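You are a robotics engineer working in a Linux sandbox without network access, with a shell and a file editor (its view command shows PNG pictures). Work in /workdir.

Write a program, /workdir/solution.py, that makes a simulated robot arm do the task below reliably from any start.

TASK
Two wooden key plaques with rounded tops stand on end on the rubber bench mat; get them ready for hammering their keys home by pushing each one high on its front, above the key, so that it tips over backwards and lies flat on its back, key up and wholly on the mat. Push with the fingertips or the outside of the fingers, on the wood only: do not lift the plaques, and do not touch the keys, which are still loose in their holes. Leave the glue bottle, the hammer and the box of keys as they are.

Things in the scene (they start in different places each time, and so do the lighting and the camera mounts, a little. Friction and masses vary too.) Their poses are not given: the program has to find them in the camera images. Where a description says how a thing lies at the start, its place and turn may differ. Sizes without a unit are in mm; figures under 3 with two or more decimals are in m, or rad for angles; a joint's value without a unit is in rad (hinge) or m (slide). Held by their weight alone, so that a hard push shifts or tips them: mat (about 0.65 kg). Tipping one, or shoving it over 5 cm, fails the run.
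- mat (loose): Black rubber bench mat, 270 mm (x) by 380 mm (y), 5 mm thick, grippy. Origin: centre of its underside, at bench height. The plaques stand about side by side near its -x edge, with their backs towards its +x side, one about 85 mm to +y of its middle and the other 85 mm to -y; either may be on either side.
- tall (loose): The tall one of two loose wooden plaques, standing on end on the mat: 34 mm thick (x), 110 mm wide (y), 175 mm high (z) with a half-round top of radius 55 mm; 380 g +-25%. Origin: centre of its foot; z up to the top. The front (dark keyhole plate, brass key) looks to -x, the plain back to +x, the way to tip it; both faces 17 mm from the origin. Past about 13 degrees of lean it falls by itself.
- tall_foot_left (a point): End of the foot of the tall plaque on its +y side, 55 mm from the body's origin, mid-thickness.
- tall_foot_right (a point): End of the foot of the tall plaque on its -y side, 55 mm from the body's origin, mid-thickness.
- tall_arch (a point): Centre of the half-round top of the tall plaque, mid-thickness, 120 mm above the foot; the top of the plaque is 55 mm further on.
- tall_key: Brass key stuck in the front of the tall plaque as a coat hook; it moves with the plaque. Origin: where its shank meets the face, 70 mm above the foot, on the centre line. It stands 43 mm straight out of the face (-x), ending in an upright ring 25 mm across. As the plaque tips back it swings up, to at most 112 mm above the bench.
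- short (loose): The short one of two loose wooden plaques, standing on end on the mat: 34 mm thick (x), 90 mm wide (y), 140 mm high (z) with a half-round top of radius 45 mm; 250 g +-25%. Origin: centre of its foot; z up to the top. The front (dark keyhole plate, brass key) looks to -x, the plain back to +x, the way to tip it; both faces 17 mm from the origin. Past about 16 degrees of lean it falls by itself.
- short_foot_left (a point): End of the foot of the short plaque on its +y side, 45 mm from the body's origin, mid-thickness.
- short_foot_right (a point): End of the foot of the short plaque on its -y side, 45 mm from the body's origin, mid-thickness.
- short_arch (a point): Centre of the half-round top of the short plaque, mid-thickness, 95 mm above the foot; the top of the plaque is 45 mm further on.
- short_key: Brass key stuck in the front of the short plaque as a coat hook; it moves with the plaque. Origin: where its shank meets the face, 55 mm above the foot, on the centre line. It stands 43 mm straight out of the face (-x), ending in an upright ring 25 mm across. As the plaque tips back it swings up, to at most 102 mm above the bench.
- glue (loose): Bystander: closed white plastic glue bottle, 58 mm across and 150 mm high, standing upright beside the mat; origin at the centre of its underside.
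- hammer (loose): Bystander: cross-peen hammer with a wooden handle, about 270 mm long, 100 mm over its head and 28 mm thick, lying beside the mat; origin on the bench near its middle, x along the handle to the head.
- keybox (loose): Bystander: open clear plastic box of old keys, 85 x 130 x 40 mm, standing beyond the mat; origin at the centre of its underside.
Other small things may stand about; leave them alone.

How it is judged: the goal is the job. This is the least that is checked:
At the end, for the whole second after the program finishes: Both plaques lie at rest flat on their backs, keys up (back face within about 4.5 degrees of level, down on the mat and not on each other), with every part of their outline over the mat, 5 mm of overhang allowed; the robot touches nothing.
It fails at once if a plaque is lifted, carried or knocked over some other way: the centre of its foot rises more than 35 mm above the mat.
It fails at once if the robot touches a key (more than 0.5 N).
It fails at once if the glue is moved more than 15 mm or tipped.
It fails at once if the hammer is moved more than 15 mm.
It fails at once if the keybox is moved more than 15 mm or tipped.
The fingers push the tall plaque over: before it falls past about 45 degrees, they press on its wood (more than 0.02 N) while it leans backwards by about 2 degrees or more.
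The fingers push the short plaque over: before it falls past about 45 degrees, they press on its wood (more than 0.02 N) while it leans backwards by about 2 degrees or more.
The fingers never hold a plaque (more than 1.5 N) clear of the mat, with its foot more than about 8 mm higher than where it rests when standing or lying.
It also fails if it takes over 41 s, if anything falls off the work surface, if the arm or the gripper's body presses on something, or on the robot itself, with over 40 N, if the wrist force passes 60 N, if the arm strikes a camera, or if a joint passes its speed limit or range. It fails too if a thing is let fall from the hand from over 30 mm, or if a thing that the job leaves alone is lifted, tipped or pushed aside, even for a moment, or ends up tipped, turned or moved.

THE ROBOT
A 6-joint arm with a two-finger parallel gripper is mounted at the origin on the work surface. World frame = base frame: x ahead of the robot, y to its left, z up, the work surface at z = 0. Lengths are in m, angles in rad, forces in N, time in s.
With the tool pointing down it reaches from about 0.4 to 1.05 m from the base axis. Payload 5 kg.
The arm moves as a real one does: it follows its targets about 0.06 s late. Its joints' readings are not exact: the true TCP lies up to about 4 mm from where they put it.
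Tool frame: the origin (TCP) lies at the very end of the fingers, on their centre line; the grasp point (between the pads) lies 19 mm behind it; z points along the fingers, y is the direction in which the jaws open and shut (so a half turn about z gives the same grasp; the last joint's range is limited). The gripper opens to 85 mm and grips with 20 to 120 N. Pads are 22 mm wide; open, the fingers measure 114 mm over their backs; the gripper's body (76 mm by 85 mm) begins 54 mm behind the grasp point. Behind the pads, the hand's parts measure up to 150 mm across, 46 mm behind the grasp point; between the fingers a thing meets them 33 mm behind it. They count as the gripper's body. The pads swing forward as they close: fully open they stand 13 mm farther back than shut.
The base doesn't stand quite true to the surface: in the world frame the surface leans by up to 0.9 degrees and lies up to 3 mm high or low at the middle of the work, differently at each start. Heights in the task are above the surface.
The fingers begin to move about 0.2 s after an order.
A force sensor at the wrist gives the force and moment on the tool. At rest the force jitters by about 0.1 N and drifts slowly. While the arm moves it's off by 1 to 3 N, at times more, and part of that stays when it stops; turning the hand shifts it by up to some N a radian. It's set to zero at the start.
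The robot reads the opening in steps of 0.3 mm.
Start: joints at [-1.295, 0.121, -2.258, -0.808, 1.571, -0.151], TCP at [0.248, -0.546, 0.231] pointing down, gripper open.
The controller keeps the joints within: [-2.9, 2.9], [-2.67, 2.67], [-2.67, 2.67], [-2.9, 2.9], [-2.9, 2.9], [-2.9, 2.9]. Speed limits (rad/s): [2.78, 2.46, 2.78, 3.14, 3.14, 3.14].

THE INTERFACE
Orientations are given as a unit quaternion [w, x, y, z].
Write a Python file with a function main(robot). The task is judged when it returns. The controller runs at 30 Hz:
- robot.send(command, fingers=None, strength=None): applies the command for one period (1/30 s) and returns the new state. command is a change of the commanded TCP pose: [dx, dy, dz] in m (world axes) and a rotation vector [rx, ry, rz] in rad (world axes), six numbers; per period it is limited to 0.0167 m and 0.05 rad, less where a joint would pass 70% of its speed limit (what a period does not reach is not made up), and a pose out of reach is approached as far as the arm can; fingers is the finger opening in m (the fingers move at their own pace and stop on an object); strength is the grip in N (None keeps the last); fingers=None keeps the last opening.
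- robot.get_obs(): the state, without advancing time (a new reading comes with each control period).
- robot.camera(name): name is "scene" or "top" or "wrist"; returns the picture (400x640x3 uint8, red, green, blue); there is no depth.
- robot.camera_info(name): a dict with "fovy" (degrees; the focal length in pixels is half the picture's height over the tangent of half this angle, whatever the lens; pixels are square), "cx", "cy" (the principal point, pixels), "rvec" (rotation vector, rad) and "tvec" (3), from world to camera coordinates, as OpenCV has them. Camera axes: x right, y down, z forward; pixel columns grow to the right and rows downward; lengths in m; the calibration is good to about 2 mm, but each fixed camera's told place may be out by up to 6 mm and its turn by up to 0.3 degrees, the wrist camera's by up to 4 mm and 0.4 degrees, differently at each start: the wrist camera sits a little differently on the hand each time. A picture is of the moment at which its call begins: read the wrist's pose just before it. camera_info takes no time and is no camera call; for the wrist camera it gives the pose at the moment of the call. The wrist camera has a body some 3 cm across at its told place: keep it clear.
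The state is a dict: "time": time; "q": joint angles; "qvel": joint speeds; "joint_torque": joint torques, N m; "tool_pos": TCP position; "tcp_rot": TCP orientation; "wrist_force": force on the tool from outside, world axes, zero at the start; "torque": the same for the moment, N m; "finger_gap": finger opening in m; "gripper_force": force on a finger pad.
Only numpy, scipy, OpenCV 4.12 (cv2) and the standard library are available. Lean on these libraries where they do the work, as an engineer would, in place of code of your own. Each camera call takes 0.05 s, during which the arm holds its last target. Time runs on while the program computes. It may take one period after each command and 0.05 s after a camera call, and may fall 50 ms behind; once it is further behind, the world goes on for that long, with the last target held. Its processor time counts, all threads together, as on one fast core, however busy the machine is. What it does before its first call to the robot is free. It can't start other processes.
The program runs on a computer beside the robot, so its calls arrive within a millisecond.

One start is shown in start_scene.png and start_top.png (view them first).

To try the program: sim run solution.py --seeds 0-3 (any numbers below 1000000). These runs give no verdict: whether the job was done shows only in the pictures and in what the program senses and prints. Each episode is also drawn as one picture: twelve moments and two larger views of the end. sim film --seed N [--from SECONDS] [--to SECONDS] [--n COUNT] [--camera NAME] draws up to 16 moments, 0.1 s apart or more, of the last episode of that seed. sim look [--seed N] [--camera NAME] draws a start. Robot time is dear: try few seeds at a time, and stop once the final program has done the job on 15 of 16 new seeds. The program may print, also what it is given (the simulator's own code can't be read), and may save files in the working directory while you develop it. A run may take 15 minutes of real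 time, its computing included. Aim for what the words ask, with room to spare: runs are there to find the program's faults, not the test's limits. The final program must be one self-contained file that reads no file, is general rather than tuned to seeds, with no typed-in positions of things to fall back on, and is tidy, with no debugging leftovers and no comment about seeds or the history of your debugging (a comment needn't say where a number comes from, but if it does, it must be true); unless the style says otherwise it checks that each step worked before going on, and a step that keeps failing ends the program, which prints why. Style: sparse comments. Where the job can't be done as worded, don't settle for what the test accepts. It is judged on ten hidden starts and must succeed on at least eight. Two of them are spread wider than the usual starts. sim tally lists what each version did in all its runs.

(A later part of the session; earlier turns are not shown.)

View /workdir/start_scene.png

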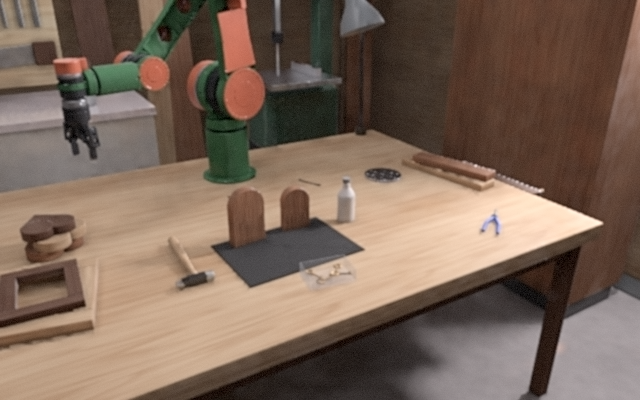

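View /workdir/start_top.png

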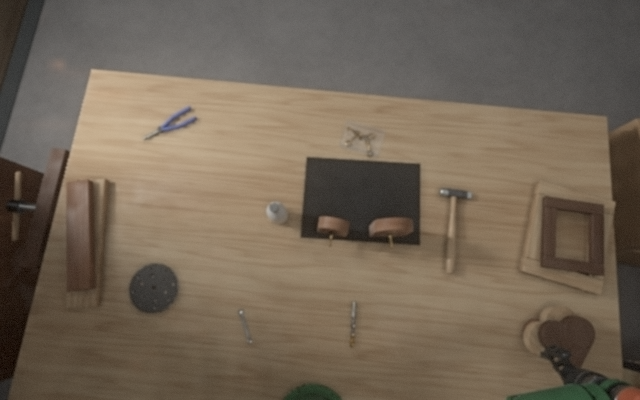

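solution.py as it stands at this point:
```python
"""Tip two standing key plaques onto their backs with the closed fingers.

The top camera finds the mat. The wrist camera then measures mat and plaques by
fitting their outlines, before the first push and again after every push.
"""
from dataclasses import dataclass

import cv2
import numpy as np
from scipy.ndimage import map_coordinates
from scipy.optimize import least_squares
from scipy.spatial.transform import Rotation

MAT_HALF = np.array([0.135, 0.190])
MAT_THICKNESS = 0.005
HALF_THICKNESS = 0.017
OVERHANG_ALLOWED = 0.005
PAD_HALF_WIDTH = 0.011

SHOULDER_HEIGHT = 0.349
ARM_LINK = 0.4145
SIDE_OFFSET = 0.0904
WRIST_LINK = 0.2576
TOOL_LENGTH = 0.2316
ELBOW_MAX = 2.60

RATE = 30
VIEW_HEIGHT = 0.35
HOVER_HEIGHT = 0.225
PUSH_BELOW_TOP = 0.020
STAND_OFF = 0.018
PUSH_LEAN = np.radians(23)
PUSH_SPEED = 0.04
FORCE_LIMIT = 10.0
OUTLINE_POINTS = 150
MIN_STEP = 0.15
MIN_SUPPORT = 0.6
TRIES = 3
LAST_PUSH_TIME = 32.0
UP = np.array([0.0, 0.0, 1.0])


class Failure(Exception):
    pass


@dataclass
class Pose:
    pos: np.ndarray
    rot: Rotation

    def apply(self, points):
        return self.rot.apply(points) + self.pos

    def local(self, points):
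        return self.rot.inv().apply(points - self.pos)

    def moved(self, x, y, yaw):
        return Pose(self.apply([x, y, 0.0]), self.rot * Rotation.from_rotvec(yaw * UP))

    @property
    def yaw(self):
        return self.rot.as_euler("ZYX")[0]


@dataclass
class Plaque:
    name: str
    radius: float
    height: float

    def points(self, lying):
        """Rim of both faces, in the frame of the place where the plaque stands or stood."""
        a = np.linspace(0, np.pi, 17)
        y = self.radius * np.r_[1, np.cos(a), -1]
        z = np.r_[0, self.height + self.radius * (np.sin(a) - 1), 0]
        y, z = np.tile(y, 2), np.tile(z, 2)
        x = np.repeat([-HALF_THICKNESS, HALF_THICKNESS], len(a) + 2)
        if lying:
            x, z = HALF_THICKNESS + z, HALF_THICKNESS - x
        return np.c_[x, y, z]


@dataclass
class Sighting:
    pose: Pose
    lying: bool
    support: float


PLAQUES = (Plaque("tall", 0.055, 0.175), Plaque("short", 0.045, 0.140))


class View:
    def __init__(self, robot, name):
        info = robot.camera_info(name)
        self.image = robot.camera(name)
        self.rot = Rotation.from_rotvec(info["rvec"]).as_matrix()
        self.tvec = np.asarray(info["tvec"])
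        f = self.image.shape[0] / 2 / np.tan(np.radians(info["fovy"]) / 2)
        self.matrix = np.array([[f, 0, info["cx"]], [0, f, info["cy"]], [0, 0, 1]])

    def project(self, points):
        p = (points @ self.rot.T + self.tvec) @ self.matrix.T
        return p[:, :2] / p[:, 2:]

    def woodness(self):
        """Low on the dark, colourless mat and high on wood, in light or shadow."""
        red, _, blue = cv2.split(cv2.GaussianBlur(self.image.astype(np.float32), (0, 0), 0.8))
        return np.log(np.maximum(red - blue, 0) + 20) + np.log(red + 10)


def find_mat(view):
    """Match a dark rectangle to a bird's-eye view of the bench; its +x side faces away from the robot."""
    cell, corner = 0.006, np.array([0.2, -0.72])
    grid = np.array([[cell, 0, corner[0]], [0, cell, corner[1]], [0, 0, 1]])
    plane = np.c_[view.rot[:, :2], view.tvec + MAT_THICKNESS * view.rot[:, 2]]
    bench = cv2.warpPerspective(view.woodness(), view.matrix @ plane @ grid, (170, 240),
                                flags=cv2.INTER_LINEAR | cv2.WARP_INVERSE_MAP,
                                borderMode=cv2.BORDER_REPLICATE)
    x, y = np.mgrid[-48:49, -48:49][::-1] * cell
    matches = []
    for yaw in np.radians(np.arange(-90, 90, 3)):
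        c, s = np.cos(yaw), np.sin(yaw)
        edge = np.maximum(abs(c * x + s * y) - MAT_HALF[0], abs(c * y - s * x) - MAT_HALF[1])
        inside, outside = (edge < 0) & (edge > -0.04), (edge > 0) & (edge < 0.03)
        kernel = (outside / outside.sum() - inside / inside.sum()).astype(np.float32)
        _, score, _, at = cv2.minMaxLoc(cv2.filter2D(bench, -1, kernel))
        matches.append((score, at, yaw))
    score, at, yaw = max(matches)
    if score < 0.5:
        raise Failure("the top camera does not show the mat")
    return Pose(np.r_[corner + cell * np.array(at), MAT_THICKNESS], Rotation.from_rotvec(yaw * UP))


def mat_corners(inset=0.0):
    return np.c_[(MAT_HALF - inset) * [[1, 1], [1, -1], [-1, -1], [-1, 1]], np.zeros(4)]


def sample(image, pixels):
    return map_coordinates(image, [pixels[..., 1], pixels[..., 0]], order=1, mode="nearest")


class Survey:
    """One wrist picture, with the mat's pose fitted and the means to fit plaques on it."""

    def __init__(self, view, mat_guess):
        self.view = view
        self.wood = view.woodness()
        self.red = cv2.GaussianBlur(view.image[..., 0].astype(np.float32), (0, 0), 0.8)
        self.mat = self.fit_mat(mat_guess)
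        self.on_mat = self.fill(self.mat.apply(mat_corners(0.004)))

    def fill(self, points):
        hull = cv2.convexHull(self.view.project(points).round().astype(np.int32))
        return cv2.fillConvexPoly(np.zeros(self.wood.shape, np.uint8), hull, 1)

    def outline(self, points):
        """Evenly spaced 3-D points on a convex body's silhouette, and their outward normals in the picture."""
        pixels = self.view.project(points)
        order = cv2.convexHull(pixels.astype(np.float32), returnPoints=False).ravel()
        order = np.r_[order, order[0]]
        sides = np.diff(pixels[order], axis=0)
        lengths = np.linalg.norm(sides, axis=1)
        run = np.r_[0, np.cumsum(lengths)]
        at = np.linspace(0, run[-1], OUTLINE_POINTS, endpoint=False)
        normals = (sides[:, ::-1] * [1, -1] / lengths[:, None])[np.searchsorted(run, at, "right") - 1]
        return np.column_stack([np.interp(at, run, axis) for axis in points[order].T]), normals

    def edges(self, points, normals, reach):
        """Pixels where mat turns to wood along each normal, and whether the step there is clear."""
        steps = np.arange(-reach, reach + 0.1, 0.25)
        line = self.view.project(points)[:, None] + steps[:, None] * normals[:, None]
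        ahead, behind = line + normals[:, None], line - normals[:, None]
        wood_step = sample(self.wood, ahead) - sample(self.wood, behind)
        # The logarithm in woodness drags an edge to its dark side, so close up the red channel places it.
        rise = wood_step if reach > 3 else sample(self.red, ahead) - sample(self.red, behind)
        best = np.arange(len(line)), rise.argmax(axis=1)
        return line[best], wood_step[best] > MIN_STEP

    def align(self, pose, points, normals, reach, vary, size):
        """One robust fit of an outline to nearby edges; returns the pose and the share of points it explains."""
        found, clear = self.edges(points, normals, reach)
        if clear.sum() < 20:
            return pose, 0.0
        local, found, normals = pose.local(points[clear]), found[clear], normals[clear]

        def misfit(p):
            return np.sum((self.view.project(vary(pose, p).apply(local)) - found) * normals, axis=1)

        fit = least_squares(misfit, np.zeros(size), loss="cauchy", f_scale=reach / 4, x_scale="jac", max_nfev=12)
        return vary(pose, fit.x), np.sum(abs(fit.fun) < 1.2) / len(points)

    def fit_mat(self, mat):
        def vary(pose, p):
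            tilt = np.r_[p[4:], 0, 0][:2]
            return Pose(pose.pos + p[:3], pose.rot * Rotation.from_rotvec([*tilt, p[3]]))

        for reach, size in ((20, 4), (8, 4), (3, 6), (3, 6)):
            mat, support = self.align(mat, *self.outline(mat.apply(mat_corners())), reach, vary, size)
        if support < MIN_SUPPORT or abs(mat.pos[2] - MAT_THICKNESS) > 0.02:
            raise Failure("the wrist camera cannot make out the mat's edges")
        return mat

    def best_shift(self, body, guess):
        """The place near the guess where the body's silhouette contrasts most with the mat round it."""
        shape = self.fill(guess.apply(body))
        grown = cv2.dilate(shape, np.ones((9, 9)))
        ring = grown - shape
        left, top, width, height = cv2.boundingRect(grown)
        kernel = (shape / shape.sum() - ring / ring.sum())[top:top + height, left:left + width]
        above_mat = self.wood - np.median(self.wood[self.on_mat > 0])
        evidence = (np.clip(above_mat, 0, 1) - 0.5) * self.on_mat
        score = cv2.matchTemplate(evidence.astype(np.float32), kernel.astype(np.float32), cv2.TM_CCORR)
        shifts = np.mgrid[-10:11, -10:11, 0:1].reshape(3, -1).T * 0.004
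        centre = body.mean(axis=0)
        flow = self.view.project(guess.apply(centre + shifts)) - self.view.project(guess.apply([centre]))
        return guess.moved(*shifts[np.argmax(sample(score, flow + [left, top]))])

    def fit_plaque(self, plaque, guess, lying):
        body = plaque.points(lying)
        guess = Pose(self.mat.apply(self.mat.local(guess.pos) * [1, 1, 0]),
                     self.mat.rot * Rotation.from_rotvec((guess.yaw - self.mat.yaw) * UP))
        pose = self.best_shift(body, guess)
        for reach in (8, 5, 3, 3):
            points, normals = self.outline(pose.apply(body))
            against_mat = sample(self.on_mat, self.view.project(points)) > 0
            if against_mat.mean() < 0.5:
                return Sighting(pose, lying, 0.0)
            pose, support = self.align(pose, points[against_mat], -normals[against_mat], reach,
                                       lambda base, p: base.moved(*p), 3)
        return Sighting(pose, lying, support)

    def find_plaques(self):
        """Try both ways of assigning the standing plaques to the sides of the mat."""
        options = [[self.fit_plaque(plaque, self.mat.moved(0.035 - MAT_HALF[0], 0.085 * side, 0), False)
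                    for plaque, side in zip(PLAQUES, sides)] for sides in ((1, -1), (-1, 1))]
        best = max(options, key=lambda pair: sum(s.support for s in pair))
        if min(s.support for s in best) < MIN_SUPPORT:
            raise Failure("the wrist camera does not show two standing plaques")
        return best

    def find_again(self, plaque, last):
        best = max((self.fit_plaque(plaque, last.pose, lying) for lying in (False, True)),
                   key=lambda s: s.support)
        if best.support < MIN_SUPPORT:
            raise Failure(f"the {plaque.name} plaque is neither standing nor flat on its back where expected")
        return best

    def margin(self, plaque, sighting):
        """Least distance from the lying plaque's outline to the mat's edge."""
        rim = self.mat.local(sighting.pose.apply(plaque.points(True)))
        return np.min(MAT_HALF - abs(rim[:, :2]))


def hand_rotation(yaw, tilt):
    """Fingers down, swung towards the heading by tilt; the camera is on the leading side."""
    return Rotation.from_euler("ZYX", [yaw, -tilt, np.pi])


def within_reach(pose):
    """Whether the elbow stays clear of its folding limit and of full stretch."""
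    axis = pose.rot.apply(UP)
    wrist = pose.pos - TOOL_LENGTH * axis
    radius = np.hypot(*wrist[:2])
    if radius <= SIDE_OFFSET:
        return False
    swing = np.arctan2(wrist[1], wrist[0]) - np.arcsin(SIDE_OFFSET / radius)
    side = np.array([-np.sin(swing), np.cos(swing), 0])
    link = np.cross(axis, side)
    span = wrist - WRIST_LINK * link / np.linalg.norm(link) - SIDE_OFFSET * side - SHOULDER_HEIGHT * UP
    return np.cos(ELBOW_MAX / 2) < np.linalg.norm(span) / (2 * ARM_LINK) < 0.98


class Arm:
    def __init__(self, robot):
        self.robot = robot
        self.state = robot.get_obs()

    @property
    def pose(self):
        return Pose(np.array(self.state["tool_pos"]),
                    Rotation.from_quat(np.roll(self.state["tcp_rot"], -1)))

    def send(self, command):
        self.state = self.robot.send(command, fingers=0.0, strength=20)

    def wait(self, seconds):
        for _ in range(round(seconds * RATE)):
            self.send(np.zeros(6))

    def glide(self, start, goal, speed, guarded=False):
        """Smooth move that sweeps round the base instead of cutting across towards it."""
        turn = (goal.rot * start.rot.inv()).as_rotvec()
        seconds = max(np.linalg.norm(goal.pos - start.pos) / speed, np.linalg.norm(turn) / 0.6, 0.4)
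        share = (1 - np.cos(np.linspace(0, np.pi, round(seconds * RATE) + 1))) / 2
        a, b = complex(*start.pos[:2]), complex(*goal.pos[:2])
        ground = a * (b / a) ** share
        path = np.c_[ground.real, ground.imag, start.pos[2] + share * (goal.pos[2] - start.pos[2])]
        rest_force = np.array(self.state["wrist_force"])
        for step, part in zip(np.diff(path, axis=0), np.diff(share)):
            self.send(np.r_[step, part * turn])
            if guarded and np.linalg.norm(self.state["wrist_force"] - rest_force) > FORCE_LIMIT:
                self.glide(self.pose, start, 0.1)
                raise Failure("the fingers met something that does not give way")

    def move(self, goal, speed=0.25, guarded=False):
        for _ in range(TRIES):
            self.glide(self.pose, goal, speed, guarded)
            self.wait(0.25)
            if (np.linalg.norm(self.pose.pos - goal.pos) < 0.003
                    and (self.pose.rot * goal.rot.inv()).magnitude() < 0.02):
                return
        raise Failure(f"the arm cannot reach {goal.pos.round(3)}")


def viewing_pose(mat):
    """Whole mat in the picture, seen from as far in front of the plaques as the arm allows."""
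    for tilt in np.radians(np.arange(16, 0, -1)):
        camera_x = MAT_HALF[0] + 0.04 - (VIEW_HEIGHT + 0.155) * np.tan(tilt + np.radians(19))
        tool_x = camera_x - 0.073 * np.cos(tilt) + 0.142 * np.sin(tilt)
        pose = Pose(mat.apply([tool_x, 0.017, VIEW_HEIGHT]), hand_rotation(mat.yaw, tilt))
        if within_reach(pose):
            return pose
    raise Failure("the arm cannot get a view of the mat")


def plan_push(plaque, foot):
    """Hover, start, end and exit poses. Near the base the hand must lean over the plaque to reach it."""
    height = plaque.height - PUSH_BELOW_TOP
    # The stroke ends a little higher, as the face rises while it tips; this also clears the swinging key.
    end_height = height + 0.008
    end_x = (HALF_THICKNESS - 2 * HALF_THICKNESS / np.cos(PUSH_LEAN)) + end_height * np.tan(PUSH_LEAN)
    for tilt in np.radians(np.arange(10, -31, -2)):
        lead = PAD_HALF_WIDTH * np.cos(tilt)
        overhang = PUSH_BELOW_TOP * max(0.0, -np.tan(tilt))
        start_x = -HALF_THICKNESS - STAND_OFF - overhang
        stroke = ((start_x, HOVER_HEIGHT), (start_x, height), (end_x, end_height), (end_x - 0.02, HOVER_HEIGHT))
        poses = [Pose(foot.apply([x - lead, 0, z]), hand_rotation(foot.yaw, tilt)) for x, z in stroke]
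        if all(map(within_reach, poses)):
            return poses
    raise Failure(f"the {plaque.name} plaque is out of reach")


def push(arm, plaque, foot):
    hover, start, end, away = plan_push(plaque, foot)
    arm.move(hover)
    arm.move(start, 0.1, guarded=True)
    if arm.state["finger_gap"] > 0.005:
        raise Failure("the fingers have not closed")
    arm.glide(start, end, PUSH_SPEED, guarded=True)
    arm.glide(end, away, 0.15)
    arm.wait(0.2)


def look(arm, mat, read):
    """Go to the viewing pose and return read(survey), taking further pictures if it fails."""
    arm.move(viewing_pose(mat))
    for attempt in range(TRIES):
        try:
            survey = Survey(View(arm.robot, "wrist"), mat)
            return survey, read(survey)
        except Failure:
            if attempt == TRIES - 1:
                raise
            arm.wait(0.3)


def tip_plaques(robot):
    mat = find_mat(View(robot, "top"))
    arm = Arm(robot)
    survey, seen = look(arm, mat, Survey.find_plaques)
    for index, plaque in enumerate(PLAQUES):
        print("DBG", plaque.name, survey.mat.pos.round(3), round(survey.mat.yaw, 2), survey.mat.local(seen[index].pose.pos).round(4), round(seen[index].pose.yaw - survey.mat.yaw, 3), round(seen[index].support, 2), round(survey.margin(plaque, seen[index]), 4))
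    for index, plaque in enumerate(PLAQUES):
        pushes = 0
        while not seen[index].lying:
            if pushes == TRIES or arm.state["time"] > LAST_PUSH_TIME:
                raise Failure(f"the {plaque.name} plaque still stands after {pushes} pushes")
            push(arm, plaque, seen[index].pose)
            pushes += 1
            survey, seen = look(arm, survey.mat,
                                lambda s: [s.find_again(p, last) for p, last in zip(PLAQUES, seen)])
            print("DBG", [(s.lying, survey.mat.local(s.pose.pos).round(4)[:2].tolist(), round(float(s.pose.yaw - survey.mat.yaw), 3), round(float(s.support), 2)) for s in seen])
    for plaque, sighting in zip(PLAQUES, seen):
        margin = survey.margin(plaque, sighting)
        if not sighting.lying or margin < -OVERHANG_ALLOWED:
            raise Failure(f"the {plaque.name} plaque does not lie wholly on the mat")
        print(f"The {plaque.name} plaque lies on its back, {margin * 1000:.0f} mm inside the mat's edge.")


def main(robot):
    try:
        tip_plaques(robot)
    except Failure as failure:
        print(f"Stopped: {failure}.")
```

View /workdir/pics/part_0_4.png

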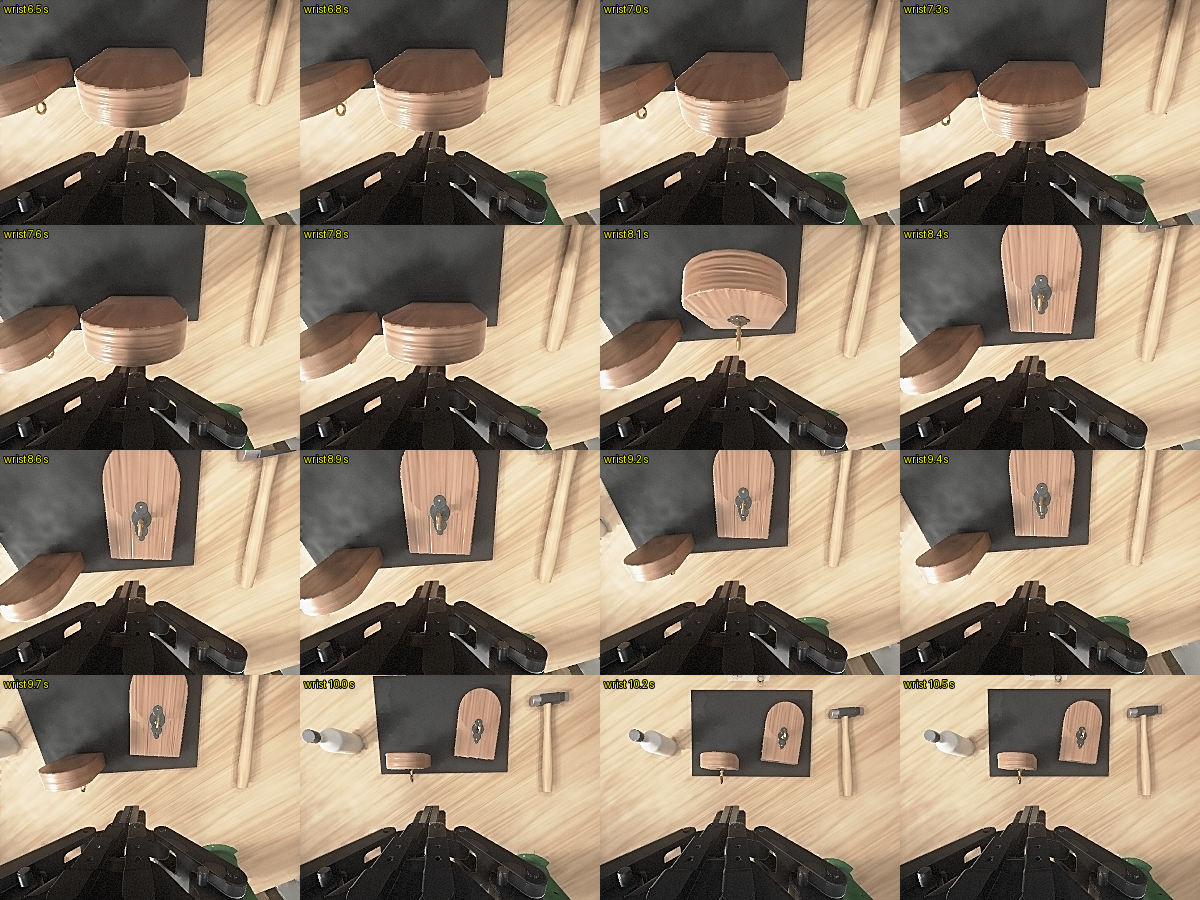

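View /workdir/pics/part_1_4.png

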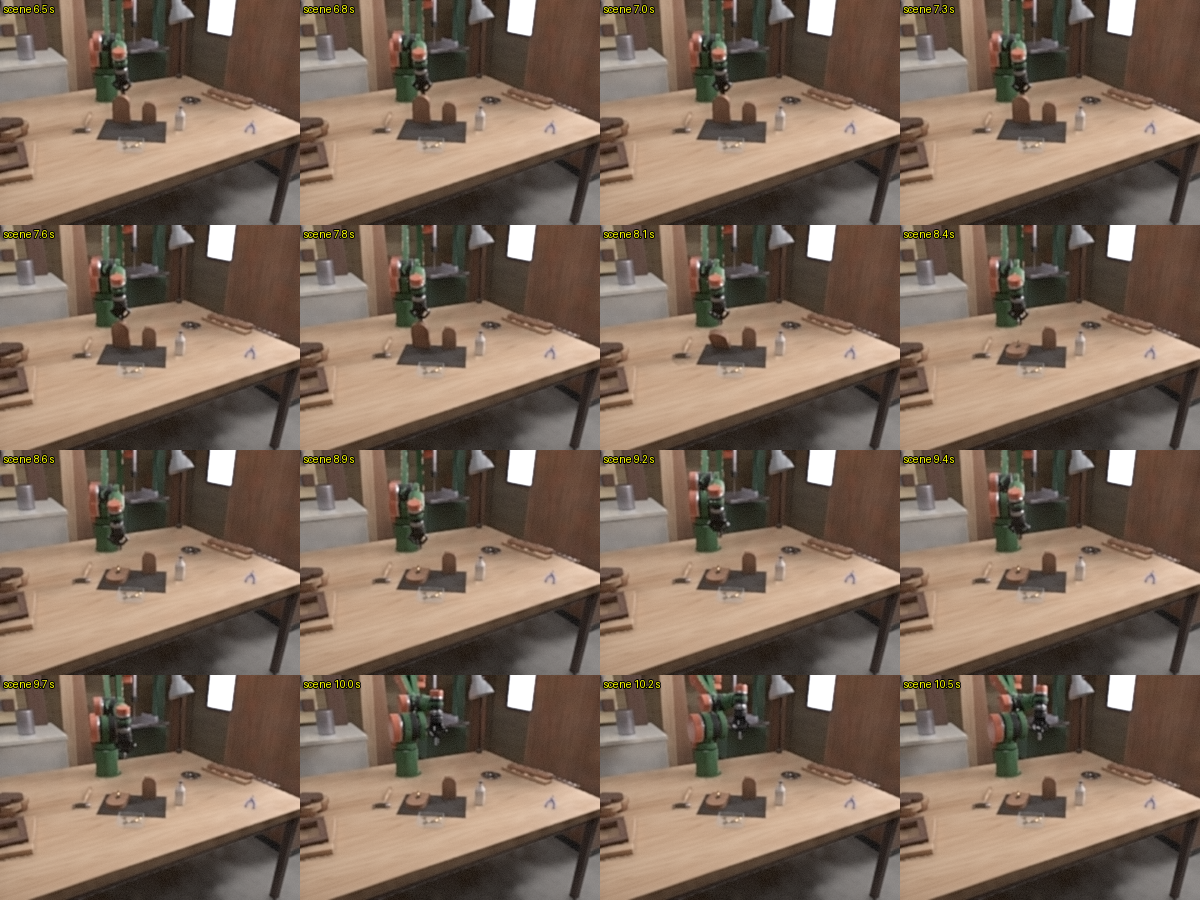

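```bash
cd /workdir; python3 - <<'E'
s=open('solution.py').read()
def rep(a,b):
    global s
    assert s.count(a)==1,a
    s=s.replace(a,b)
rep("""        return vary(pose, fit.x), np.sum(abs(fit.fun) < 1.2) / len(points)
""","""        pose = vary(pose, fit.x)
        pixels = self.view.project(pose.apply(local))
        step = sample(self.wood, pixels + normals) - sample(self.wood, pixels - normals)
        return pose, np.sum(step > MIN_STEP) / len(points)
""")
rep("tilt = np.r_[p[4:], 0, 0][:2]","tilt = p[4:] if len(p) > 4 else (0, 0)")
rep("""        lead = PAD_HALF_WIDTH * np.cos(tilt)
""","""        pad_corner = PAD_HALF_WIDTH * np.array([np.cos(tilt), 0, np.sin(tilt)])
""")
rep("foot.apply([x - lead, 0, z])","foot.apply([x, 0, z] - pad_corner)")
rep("def move(self, goal, speed=0.25,","def move(self, goal, speed=0.14,")
rep("def look(arm, mat, read):","def look(arm, mat, read):")
rep('''    """Go to the viewing pose and return read(survey), taking further pictures if it fails."""
    arm.move(viewing_pose(mat))
''','''    """Return a survey and read(survey), taking further pictures if that fails."""
''')
rep("""    survey, seen = look(arm, mat, Survey.find_plaques)
""","""    arm.move(viewing_pose(mat), 0.22)
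    survey, seen = look(arm, mat, Survey.find_plaques)
""")
rep("""            pushes += 1
""","""            pushes += 1
            arm.move(viewing_pose(survey.mat))
""")
rep("arm.glide(end, away, 0.15)","arm.glide(end, away, 0.12)")
rep("""            self.wait(0.25)
""","""            self.wait(0.25)
            print("DBG", round(self.state["time"],1), (self.pose.pos-goal.pos).round(4), round((self.pose.rot * goal.rot.inv()).magnitude(),3), self.state["q"].round(2))
""")
open('solution.py','w').write(s)
E
python3 off.py | grep wrong; sim run solution.py --seeds 4-6
```

```text
   tall [-0.095  -0.0913 -0.    ] -5.6 0.97 wrong 0.61 0.31 margin 0.0305 tilt 2.0
   short [-0.1039  0.0852 -0.    ] 0.5 0.98 wrong 0.59 0.32 margin 0.0477 tilt -6.0
   tall [-0.102  -0.0821  0.    ] -7.3 0.98 wrong 0.59 0.29 margin 0.0356 tilt 2.0
   short [-0.0973  0.0897 -0.    ] -6.1 0.97 wrong 0.62 0.33 margin 0.0498 tilt 10.0
   tall [-0.0933 -0.0842 -0.    ] -5.5 0.98 wrong 0.62 0.12 margin 0.0372 tilt -14.0
   short [-0.0969  0.0844  0.    ] -0.6 0.97 wrong 0.57 0.3 margin 0.0546 tilt 6.0
   tall [-0.0961 -0.0926 -0.    ] -2.1 0.98 wrong 0.57 0.12 margin 0.0375 tilt 10.0
   short [-0.0996  0.0855  0.    ] 0.6 0.97 wrong 0.55 0.3 margin 0.0519 tilt -4.0
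   tall [-0.1046  0.0842  0.    ] -8.0 0.97 wrong 0.68 0.28 margin 0.0395 tilt 10.0
   short [-0.105  -0.0769  0.    ] -4.3 0.97 wrong 0.59 0.31 margin 0.0436 tilt 10.0
   tall [-0.0927  0.0871 -0.    ] -3.0 0.98 wrong 0.7 0.27 margin 0.0359 tilt -6.0
   short [-0.0966 -0.0918 -0.    ] 6.3 0.98 wrong 0.59 0.31 margin 0.0503 tilt -14.0
seed 4: ran (23.25 s, 0.15 s of it while the program computed)
  peaks (forces smoothed over 0.04 s; joint_speed as a share of its limit): {'wrist_N': 1.81, 'joint_speed': 0.39}
  printed:
    DBG 3.3 [-0.0001 -0.0005 -0.0001] 0.001 [-0.04 -0.65 -2.58 -0.54  1.46  0.52]
    DBG tall [ 0.571 -0.061  0.001] -0.58 [-0.0941 -0.0846  0.    ] -0.093 0.97 0.0379
    DBG short [ 0.571 -0.061  0.001] -0.58 [-0.0976  0.0837  0.    ] -0.013 0.97 0.0538
    DBG 4.8 [0.0009 0.0002 0.003 ] 0.007 [-0.38 -0.37 -2.5  -0.33  1.64  0.29]
    DBG 5.5 [-0.0009  0.0002 -0.0028] 0.007 [-0.38 -0.35 -2.5  -0.34  1.64  0.29]
    DBG 6.4 [ 0.0011 -0.0005  0.0029] 0.008 [-0.38 -0.17 -2.6  -0.63  1.64  0.29]
    DBG 7.0 [-0.0012  0.0002 -0.0028] 0.007 [-0.38 -0.16 -2.6  -0.63  1.64  0.29]
    DBG 7.7 [ 0.0005 -0.0001  0.001 ] 0.002 [-0.38 -0.17 -2.6  -0.63  1.64  0.29]
    DBG 12.3 [-0.0004  0.0001 -0.0021] 0.004 [-0.03 -0.63 -2.59 -0.58  1.45  0.54]
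    DBG [(True, [-0.1061, -0.0825], -0.119, 1.0), (False, [-0.0973, 0.0846], -0.013, 0.98)]
    DBG 13.7 [0.0012 0.0001 0.0062] 0.013 [ 0.02 -0.07 -2.55 -1.01  1.51  0.61]
    DBG 14.3 [-0.0012  0.0005 -0.0046] 0.009 [ 0.02 -0.05 -2.55 -1.01  1.51  0.61]
    DBG 15.0 [0.0003 0.0001 0.0009] 0.002 [ 0.02 -0.06 -2.55 -1.01  1.51  0.61]
    DBG 16.3 [ 0.0013 -0.0003  0.0029] 0.006 [ 0.02  0.37 -2.59 -1.48  1.51  0.61]
    DBG 17.0 [-0.0016  0.0002 -0.0039] 0.008 [ 0.02  0.38 -2.59 -1.48  1.51  0.61]
    DBG 17.7 [0.0008 0.0003 0.0013] 0.003 [ 0.02  0.37 -2.59 -1.48  1.51  0.61]
    DBG 21.9 [ 0.      0.0001 -0.0028] 0.006 [-0.03 -0.64 -2.59 -0.57  1.45  0.54]
    DBG [(True, [-0.106, -0.0831], -0.116, 1.0), (True, [-0.1052, 0.0843], -0.007, 1.0)]
    The tall plaque lies on its back, 36 mm inside the mat's edge.
    The short plaque lies on its back, 46 mm inside the mat's edge.
seed 5: ran (24.16 s, 0.16 s of it while the program computed)
  peaks (forces smoothed over 0.04 s; joint_speed as a share of its limit): {'wrist_N': 1.97, 'joint_speed': 0.34}
  printed:
    DBG 3.3 [ 0.0001 -0.0006  0.0006] 0.001 [-0.1  -0.43 -2.56 -0.83  1.51  0.2 ]
    DBG tall [ 0.69  -0.053 -0.003] -0.3 [-0.1045  0.084   0.    ] -0.141 0.98 0.0396
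    DBG short [ 0.69  -0.053 -0.003] -0.3 [-0.1049 -0.0772 -0.    ] -0.076 0.98 0.0437
    DBG 4.9 [ 0.001 -0.     0.004] 0.007 [ 0.    0.15 -2.42 -1.17  1.5   0.44]
    DBG 5.5 [-0.0011 -0.     -0.0047] 0.008 [ 0.    0.16 -2.43 -1.17  1.5   0.44]
    DBG 6.2 [0.0002 0.0003 0.0013] 0.002 [ 0.    0.15 -2.43 -1.17  1.5   0.44]
    DBG 7.2 [0.0008 0.0002 0.0033] 0.006 [ 0.    0.38 -2.44 -1.42  1.5   0.44]
    DBG 7.8 [-0.0012 -0.0001 -0.0046] 0.008 [ 0.    0.4  -2.44 -1.42  1.5   0.44]
    DBG 8.5 [ 0.001  -0.0001  0.0017] 0.003 [ 0.    0.39 -2.44 -1.42  1.5   0.44]
    DBG 12.9 [-0.0011  0.0002 -0.0046] 0.009 [-0.12 -0.4  -2.57 -0.86  1.52  0.17]
    DBG 13.6 [ 0.0008 -0.0001  0.0054] 0.01 [-0.12 -0.41 -2.56 -0.86  1.52  0.17]
    DBG 14.3 [-0.      0.     -0.0011] 0.002 [-0.12 -0.4  -2.56 -0.86  1.52  0.17]
    DBG [(True, [-0.1177, 0.0861], -0.125, 1.0), (False, [-0.1043, -0.0772], -0.077, 0.97)]
    DBG 15.7 [ 0.0003 -0.0002  0.0035] 0.007 [-0.32  0.06 -2.56 -1.23  1.56  0.06]
    DBG 16.4 [-0.0004  0.0003 -0.0034] 0.006 [-0.32  0.07 -2.56 -1.23  1.56  0.06]
    DBG 17.1 [ 0.0008 -0.0001  0.0016] 0.003 [-0.32  0.06 -2.56 -1.23  1.56  0.06]
    DBG 18.4 [ 0.0005 -0.0003  0.0023] 0.004 [-0.32  0.51 -2.57 -1.68  1.56  0.06]
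    DBG 22.8 [-0.0002  0.0001 -0.0019] 0.004 [-0.12 -0.4  -2.57 -0.86  1.52  0.18]
    DBG [(True, [-0.1175, 0.0866], -0.128, 1.0), (True, [-0.112, -0.0758], -0.088, 1.0)]
    The tall plaque lies on its back, 27 mm inside the mat's edge.
    The short plaque lies on its back, 36 mm inside the mat's edge.
seed 6: ran (22.44 s, 0.14 s of it while the program computed)
  peaks (forces smoothed over 0.04 s; joint_speed as a share of its limit): {'wrist_N': 1.86, 'joint_speed': 0.36}
  printed:
    DBG 3.1 [-0.     -0.0002 -0.0003] 0.001 [-0.18 -0.72 -2.59 -0.48  1.57 -0.02]
    DBG tall [ 0.573 -0.019  0.006] -0.17 [-0.0929  0.0879  0.    ] -0.05 1.0 0.0361
    DBG short [ 0.573 -0.019  0.006] -0.17 [-0.0969 -0.0914 -0.    ] 0.103 1.0 0.0504
    DBG 4.5 [0.0007 0.0002 0.0038] 0.008 [-0.01 -0.25 -2.5  -0.58  1.59  0.21]
    DBG 5.2 [-0.0011 -0.     -0.004 ] 0.009 [-0.01 -0.23 -2.5  -0.58  1.59  0.21]
    DBG 5.9 [ 0.0006 -0.0001  0.0013] 0.003 [-0.01 -0.24 -2.5  -0.58  1.59  0.21]
    DBG 6.8 [0.0011 0.0002 0.0026] 0.006 [-0.01 -0.03 -2.58 -0.88  1.59  0.21]
    DBG 11.2 [-0.0008  0.0003 -0.0045] 0.009 [-0.16 -0.68 -2.58 -0.49  1.57  0.01]
    DBG 11.8 [0.0003 0.0003 0.0048] 0.01 [-0.16 -0.7  -2.57 -0.49  1.57  0.01]
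    DBG 12.5 [ 0.0001  0.     -0.0008] 0.002 [-0.16 -0.68 -2.57 -0.49  1.57  0.01]
    DBG [(True, [-0.1057, 0.0899], -0.04, 1.0), (False, [-0.0962, -0.0903], 0.103, 1.0)]
    DBG 14.0 [ 0.0006 -0.0004  0.0028] 0.007 [-0.39 -0.31 -2.46 -0.35  1.49 -0.32]
    DBG 15.4 [-0.     -0.0001 -0.0004] 0.001 [-0.39  0.01 -2.58 -0.79  1.49 -0.31]
    DBG 19.8 [-0.0006 -0.0003 -0.0032] 0.007 [-0.17 -0.69 -2.58 -0.49  1.57 -0.01]
    DBG 20.4 [ 0.0004 -0.0003  0.0041] 0.009 [-0.17 -0.7  -2.58 -0.49  1.57 -0.  ]
    DBG 21.1 [ 0.0001  0.0002 -0.0008] 0.002 [-0.17 -0.7  -2.58 -0.49  1.57 -0.  ]
    DBG [(True, [-0.1063, 0.0876], -0.028, 1.0), (True, [-0.1042, -0.0921], 0.105, 1.0)]
    The tall plaque lies on its back, 44 mm inside the mat's edge.
    The short plaque lies on its back, 43 mm inside the mat's edge.
seed 4 drawn, picture: /workdir/pics/film_13_4.png
seed 5 drawn, picture: /workdir/pics/film_13_5.png
seed 6 drawn, picture: /workdir/pics/film_13_6.png
3 run
```

```bash
cd /workdir; python3 - <<'E'
s=open('solution.py').read()
def rep(a,b):
    global s
    assert s.count(a)==1,a
    s=s.replace(a,b)
rep("""        self.state = robot.get_obs()
""","""        self.state = robot.get_obs()
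        self.target = self.pose
""")
rep("def glide(self, start, goal, speed, guarded=False):","def glide(self, goal, speed, guarded=False):")
rep("""        turn = (goal.rot * start""","""        start = self.target
        turn = (goal.rot * start""")
a=s.index("                self.glide(self.pose, start, 0.1)"); b=s.index("        raise Failure(f\"the arm cannot reach")
s=s[:a]+'''                self.target = self.pose
                self.glide(start, 0.1)
                raise Failure("the fingers met something that does not give way")
        self.target = goal

    def settle(self):
        self.wait(0.2)
        for _ in range(RATE):
            self.send(np.zeros(6))
            pose = self.pose
            if (np.linalg.norm(pose.pos - self.target.pos) < 0.002
                    and (pose.rot * self.target.rot.inv()).magnitude() < 0.02):
                print("DBG", round(self.state["time"],1), _, (self.pose.pos-self.target.pos).round(4))
                return True
        print("DBG unsettled", (self.pose.pos-self.target.pos).round(4))
        return False

    def move(self, goal, speed=0.14, guarded=False):
        for _ in range(TRIES):
            self.glide(goal, speed, guarded)
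            if self.settle():
                return
            # The controller drops any motion that it had to limit.
            self.target = self.pose
'''+s[b:]
rep("arm.glide(start, end, PUSH","arm.glide(end, PUSH")
rep("arm.glide(end, away, 0.12)\n    arm.wait(0.2)\n","arm.glide(away, 0.12)\n")
rep("MIN_SUPPORT = 0.6","MIN_SUPPORT = 0.65")
open('solution.py','w').write(s)
E
sim run solution.py --seeds 7-9
```

```text
seed 7: ran (31.85 s, 0.22 s of it while the program computed)
  peaks (forces smoothed over 0.04 s; joint_speed as a share of its limit): {'wrist_N': 1.81, 'joint_speed': 0.36}
  printed:
    DBG 3.8 0 [-0.0002 -0.0003 -0.0002]
    DBG tall [0.619 0.086 0.002] -0.38 [-0.0948 -0.0852  0.    ] 0.106 0.98 0.0388
    DBG short [0.619 0.086 0.002] -0.38 [-0.1015  0.092   0.    ] -0.077 0.97 0.047
    DBG 5.4 0 [0.0004 0.     0.0017]
    DBG unsettled [ 0.0017 -0.0002  0.0043]
    DBG unsettled [-0.0016  0.0001 -0.004 ]
    DBG 9.6 0 [ 0.0004 -0.0001  0.0007]
    DBG 14.0 0 [-0.0001 -0.0003 -0.0016]
    DBG [(True, [-0.1057, -0.0861], 0.086, 1.0), (False, [-0.1008, 0.0928], -0.074, 0.97)]
    DBG unsettled [0.0008 0.0002 0.0042]
    DBG unsettled [-0.001  -0.0003 -0.0044]
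    DBG 18.7 0 [0.0001 0.     0.0008]
    DBG unsettled [0.0016 0.0005 0.004 ]
    DBG unsettled [-0.0014 -0.0005 -0.0038]
    DBG 23.2 0 [0.0004 0.0001 0.0008]
    DBG unsettled [-0.0002 -0.0001 -0.0045]
    DBG unsettled [0.0002 0.     0.0046]
    DBG 30.5 0 [ 0.0002  0.     -0.0002]
    DBG [(True, [-0.1059, -0.0861], 0.083, 1.0), (True, [-0.1088, 0.093], -0.066, 1.0)]
    The tall plaque lies on its back, 42 mm inside the mat's edge.
    The short plaque lies on its back, 40 mm inside the mat's edge.
seed 8: ran (37.11 s, 0.21 s of it while the program computed)
  peaks (forces smoothed over 0.04 s; joint_speed as a share of its limit): {'wrist_N': 1.76, 'joint_speed': 0.35}
  printed:
    DBG 3.2 0 [-0.     -0.0001 -0.0002]
    DBG tall [0.601 0.089 0.   ] 0.4 [-0.0935  0.0842  0.    ] -0.035 0.98 0.0366
    DBG short [0.601 0.089 0.   ] 0.4 [-0.1043 -0.0859  0.    ] -0.073 0.98 0.0443
    DBG unsettled [ 0.0008 -0.0002  0.0032]
    DBG unsettled [-0.0008  0.0002 -0.0032]
    DBG 7.8 0 [0.0003 0.0002 0.0008]
    DBG unsettled [0.0015 0.0001 0.0036]
    DBG unsettled [-0.0014 -0.0001 -0.0035]
    DBG 12.0 0 [0.0005 0.     0.0008]
    DBG unsettled [-0.0001  0.0004 -0.0044]
    DBG unsettled [ 0.0001 -0.0004  0.0045]
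    DBG 19.3 0 [ 0.0002 -0.0003 -0.0003]
    DBG [(True, [-0.1075, 0.0858], -0.03, 1.0), (False, [-0.1048, -0.0849], -0.079, 0.97)]
    DBG unsettled [ 0.0009 -0.0003  0.0038]
    DBG unsettled [-0.0009  0.0002 -0.0038]
    DBG 24.0 0 [ 0.0002 -0.0001  0.0007]
    DBG unsettled [ 0.0017 -0.0004  0.0039]
    DBG unsettled [-0.0018  0.0005 -0.004 ]
    DBG 28.4 0 [ 0.0003 -0.0001  0.0007]
    DBG unsettled [-0.     -0.     -0.0041]
    DBG unsettled [ 0.0001 -0.      0.0042]
    DBG 35.7 0 [ 0.0001  0.0001 -0.0004]
    DBG [(True, [-0.1077, 0.085], -0.025, 1.0), (True, [-0.1125, -0.0856], -0.067, 1.0)]
    The tall plaque lies on its back, 43 mm inside the mat's edge.
    The short plaque lies on its back, 36 mm inside the mat's edge.
seed 9: ran (34.03 s, 0.16 s of it while the program computed)
  peaks (forces smoothed over 0.04 s; joint_speed as a share of its limit): {'wrist_N': 1.8, 'joint_speed': 0.3}
  printed:
    DBG 3.0 0 [ 0.0002 -0.0002  0.0005]
    DBG tall [ 0.705 -0.137  0.003] 0.39 [-0.0948  0.0922  0.    ] 0.123 0.98 0.0261
    DBG short [ 0.705 -0.137  0.003] 0.39 [-0.1047 -0.086   0.    ] -0.128 0.98 0.0414
    DBG unsettled [ 0.0007 -0.0008  0.0037]
    DBG unsettled [-0.0004  0.0004 -0.0032]
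    DBG 7.6 0 [0.0001 0.0001 0.0006]
    DBG unsettled [ 0.0013 -0.0006  0.0046]
    DBG unsettled [-0.0015  0.0007 -0.0048]
    DBG 11.8 0 [ 0.0003 -0.0002  0.0009]
    DBG 16.1 0 [-0.0001  0.0001 -0.0017]
    DBG [(True, [-0.1087, 0.0916], 0.137, 1.0), (False, [-0.1027, -0.0857], -0.142, 0.96)]
    DBG unsettled [ 0.0008 -0.0003  0.0044]
    DBG unsettled [-0.0008  0.0004 -0.0045]
    DBG 20.8 0 [ 0.0001 -0.0002  0.0009]
    DBG unsettled [ 0.0011 -0.0007  0.0033]
    DBG unsettled [-0.0008  0.0006 -0.0031]
    DBG 25.3 0 [-0.      0.      0.0004]
    DBG unsettled [-0.0001  0.0001 -0.0038]
    DBG unsettled [0.     0.0001 0.0037]
    DBG 32.7 0 [ 0.      0.     -0.0007]
    DBG [(True, [-0.1094, 0.0909], 0.144, 0.99), (True, [-0.1135, -0.0828], -0.14, 1.0)]
    The tall plaque lies on its back, 24 mm inside the mat's edge.
    The short plaque lies on its back, 32 mm inside the mat's edge.
seed 7 drawn, picture: /workdir/pics/film_16_7.png
seed 8 drawn, picture: /workdir/pics/film_16_8.png
seed 9 drawn, picture: /workdir/pics/film_16_9.png
3 run
```

```bash
cd /workdir; python3 - <<'E'
s=open('solution.py').read()
a=s.index("    def settle(self):"); b=s.index("            # The controller drops")
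s=s[:a]+'''    def move(self, goal, speed=0.14, guarded=False):
        for _ in range(TRIES):
            self.glide(goal, speed, guarded)
            self.wait(0.35)
            pose = self.pose
            print("DBG", round(self.state["time"],1), (pose.pos-goal.pos).round(4))
            if (np.linalg.norm(pose.pos - goal.pos) < ARRIVAL_TOLERANCE
                    and (pose.rot * goal.rot.inv()).magnitude() < 0.03):
                return
'''+s[b:]
s=s.replace("FORCE_LIMIT = 10.0\n","FORCE_LIMIT = 10.0\nARRIVAL_TOLERANCE = 0.008\n")
s=s.replace("""            self.send(np.r_[step, part * turn])
""","""            self.send(np.r_[step, part * turn])
            if speed == PUSH_SPEED: LOG.append(np.r_[(self.pose.pos-start.pos)@hand_rotation(start.yaw,0).as_matrix()*[1000,1000,-1000], np.linalg.norm(self.state["wrist_force"] - rest_force)]) # DBG
""").replace("""        self.target = goal
""","""        self.target = goal
        if LOG: print("DBG", np.array(LOG)[::6].T.round(1)); LOG.clear()
""").replace("UP = np","LOG = [] # DBG\nUP = np")
open('solution.py','w').write(s)
E
sim run solution.py --seeds 10-12
```

```text
seed 10: ran (19.52 s, 0.25 s of it while the program computed)
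  peaks (forces smoothed over 0.04 s; joint_speed as a share of its limit): {'wrist_N': 1.97, 'joint_speed': 0.32}
  printed:
    DBG 3.8 [-0.0001 -0.0006  0.0001]
    DBG tall [ 0.687  0.015 -0.002] -0.49 [-0.099 -0.078  0.   ] 0.105 0.99 0.043
    DBG short [ 0.687  0.015 -0.002] -0.49 [-0.0982  0.0802 -0.    ] -0.047 0.98 0.0517
    DBG 5.5 [ 0.0007 -0.0002  0.0034]
    DBG 6.5 [ 0.002  -0.0005  0.0068]
    DBG [[ 2.1  2.7  6.5 14.5 24.9 36.9 49.4 61.6 72.  79.7 84. ]
     [-0.3 -0.4 -0.3 -0.1 -0.2 -0.2 -0.2 -0.1  0.1  0.2  0.3]
     [ 6.8  4.8  1.7  2.   3.   3.8  4.7  5.8  6.6  7.2  7.5]
     [ 0.4  0.8  0.6  1.4  1.   0.6  0.6  0.3  1.3  0.1  0.5]]
    DBG 10.9 [ 0.0001 -0.0006 -0.0012]
    DBG [(True, [-0.1121, -0.0786], 0.093, 1.0), (False, [-0.0979, 0.0804], -0.055, 0.98)]
    DBG 12.5 [ 0.0013 -0.0003  0.0056]
    DBG 13.9 [ 0.0012 -0.0001  0.004 ]
    DBG [[ 1.1  2.1  7.9 17.5 29.4 41.9 53.6 63.  68.6]
     [-0.5 -1.  -0.5 -0.2 -0.4 -0.3 -0.1  0.1  0.3]
     [ 4.   3.7  1.9  2.4  3.8  4.9  6.   7.   7.5]
     [ 0.1  0.5  0.8  1.1  1.2  0.7  0.3  0.4  0.2]]
    DBG 18.1 [-0.0005 -0.0003 -0.0045]
    DBG [(True, [-0.112, -0.0792], 0.096, 1.0), (True, [-0.1066, 0.0804], -0.047, 1.0)]
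    The tall plaque lies on its back, 35 mm inside the mat's edge.
    The short plaque lies on its back, 43 mm inside the mat's edge.
seed 11: ran (19.36 s, 0.23 s of it while the program computed)
  peaks (forces smoothed over 0.04 s; joint_speed as a share of its limit): {'wrist_N': 1.88, 'joint_speed': 0.33}
  printed:
    DBG 3.5 [-0.0001 -0.0006  0.0001]
    DBG tall [ 0.648 -0.088 -0.004] -0.66 [-0.1036  0.0925 -0.    ] -0.116 0.98 0.0419
    DBG short [ 0.648 -0.088 -0.004] -0.66 [-0.0923 -0.0831 -0.    ] 0.005 0.99 0.0595
    DBG 5.2 [ 0.0013 -0.0004  0.0051]
    DBG 6.2 [0.0014 0.0001 0.0055]
    DBG [[ 1.   2.   6.8 14.8 25.4 37.4 50.  62.  72.2 79.8 83.9]
     [-1.  -0.5 -0.2 -0.4 -0.8 -0.9 -0.8 -0.7 -0.4 -0.1  0.1]
     [ 5.4  4.   1.6  2.   3.2  4.1  5.3  6.5  7.5  8.3  8.7]
     [ 0.3  0.9  0.8  0.7  0.9  0.7  0.7  0.9  0.5  0.6  0.7]]
    DBG 10.6 [-0.0006 -0.0003 -0.0048]
    DBG [(True, [-0.1174, 0.0947], -0.102, 1.0), (False, [-0.0933, -0.083], 0.008, 0.99)]
    DBG 12.2 [ 0.0006 -0.0001  0.002 ]
    DBG 13.6 [ 0.0022 -0.0008  0.0046]
    DBG [[ 2.2  1.6  7.5 17.1 28.9 41.4 53.3 62.7 68.5]
     [-0.6  0.2  0.1 -0.2 -0.3 -0.3 -0.2 -0.   0.1]
     [ 4.5  2.5  1.4  2.4  3.9  5.2  6.4  7.5  8.1]
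     [ 0.4  0.9  0.7  0.8  0.8  0.6  1.3  0.6  0.5]]
    DBG 18.0 [-0.0001 -0.0008 -0.0013]
    DBG [(True, [-0.1172, 0.0948], -0.102, 1.0), (True, [-0.0999, -0.0832], 0.001, 1.0)]
    The tall plaque lies on its back, 29 mm inside the mat's edge.
    The short plaque lies on its back, 52 mm inside the mat's edge.
seed 12: ran (20.17 s, 0.27 s of it while the program computed)
  peaks (forces smoothed over 0.04 s; joint_speed as a share of its limit): {'wrist_N': 1.85, 'joint_speed': 0.32}
  printed:
    DBG 4.4 [ 0.0001 -0.0004  0.0002]
    DBG tall [0.61  0.159 0.003] -0.45 [-0.0924 -0.0791 -0.    ] -0.11 0.99 0.0365
    DBG short [0.61  0.159 0.003] -0.45 [-0.1001  0.0817 -0.    ] 0.009 0.97 0.0515
    DBG 6.1 [0.0003 0.0002 0.0014]
    DBG 7.1 [0.0014 0.0001 0.0049]
    DBG [[ 1.3  2.3  6.3 13.9 24.1 35.7 48.1 60.2 70.8 79.1 84.3]
     [-0.9 -0.7 -0.3 -0.7 -1.  -1.1 -1.1 -0.9 -0.5 -0.2  0.1]
     [ 5.   3.7  1.5  2.   3.2  4.2  5.4  6.7  7.7  8.6  9.1]
     [ 0.6  1.   0.8  0.9  1.2  1.3  1.1  0.7  0.7  0.8  0.5]]
    DBG 11.6 [ 0.0003 -0.0007 -0.0002]
    DBG [(True, [-0.1054, -0.0775], -0.135, 1.0), (False, [-0.1, 0.0812], 0.012, 0.97)]
    DBG 13.2 [ 0.0016 -0.0001  0.0056]
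    DBG 14.6 [0.0013 0.0004 0.0042]
    DBG [[ 1.   2.5  8.1 17.5 29.3 41.8 53.4 62.7 68.3]
     [-0.8 -0.8 -0.3 -0.4 -0.6 -0.5 -0.3 -0.1  0.2]
     [ 4.2  3.8  2.   2.7  4.4  5.8  7.2  8.4  9.1]
     [ 0.5  0.1  0.6  0.9  0.5  0.9  0.4  0.3  0.3]]
    DBG 18.8 [-0.0001 -0.0002 -0.0035]
    DBG [(True, [-0.105, -0.0768], -0.139, 1.0), (True, [-0.1074, 0.0819], 0.018, 1.0)]
    The tall plaque lies on its back, 39 mm inside the mat's edge.
    The short plaque lies on its back, 44 mm inside the mat's edge.
seed 10 drawn, picture: /workdir/pics/film_19_10.png
seed 11 drawn, picture: /workdir/pics/film_19_11.png
seed 12 drawn, picture: /workdir/pics/film_19_12.png
3 run
```

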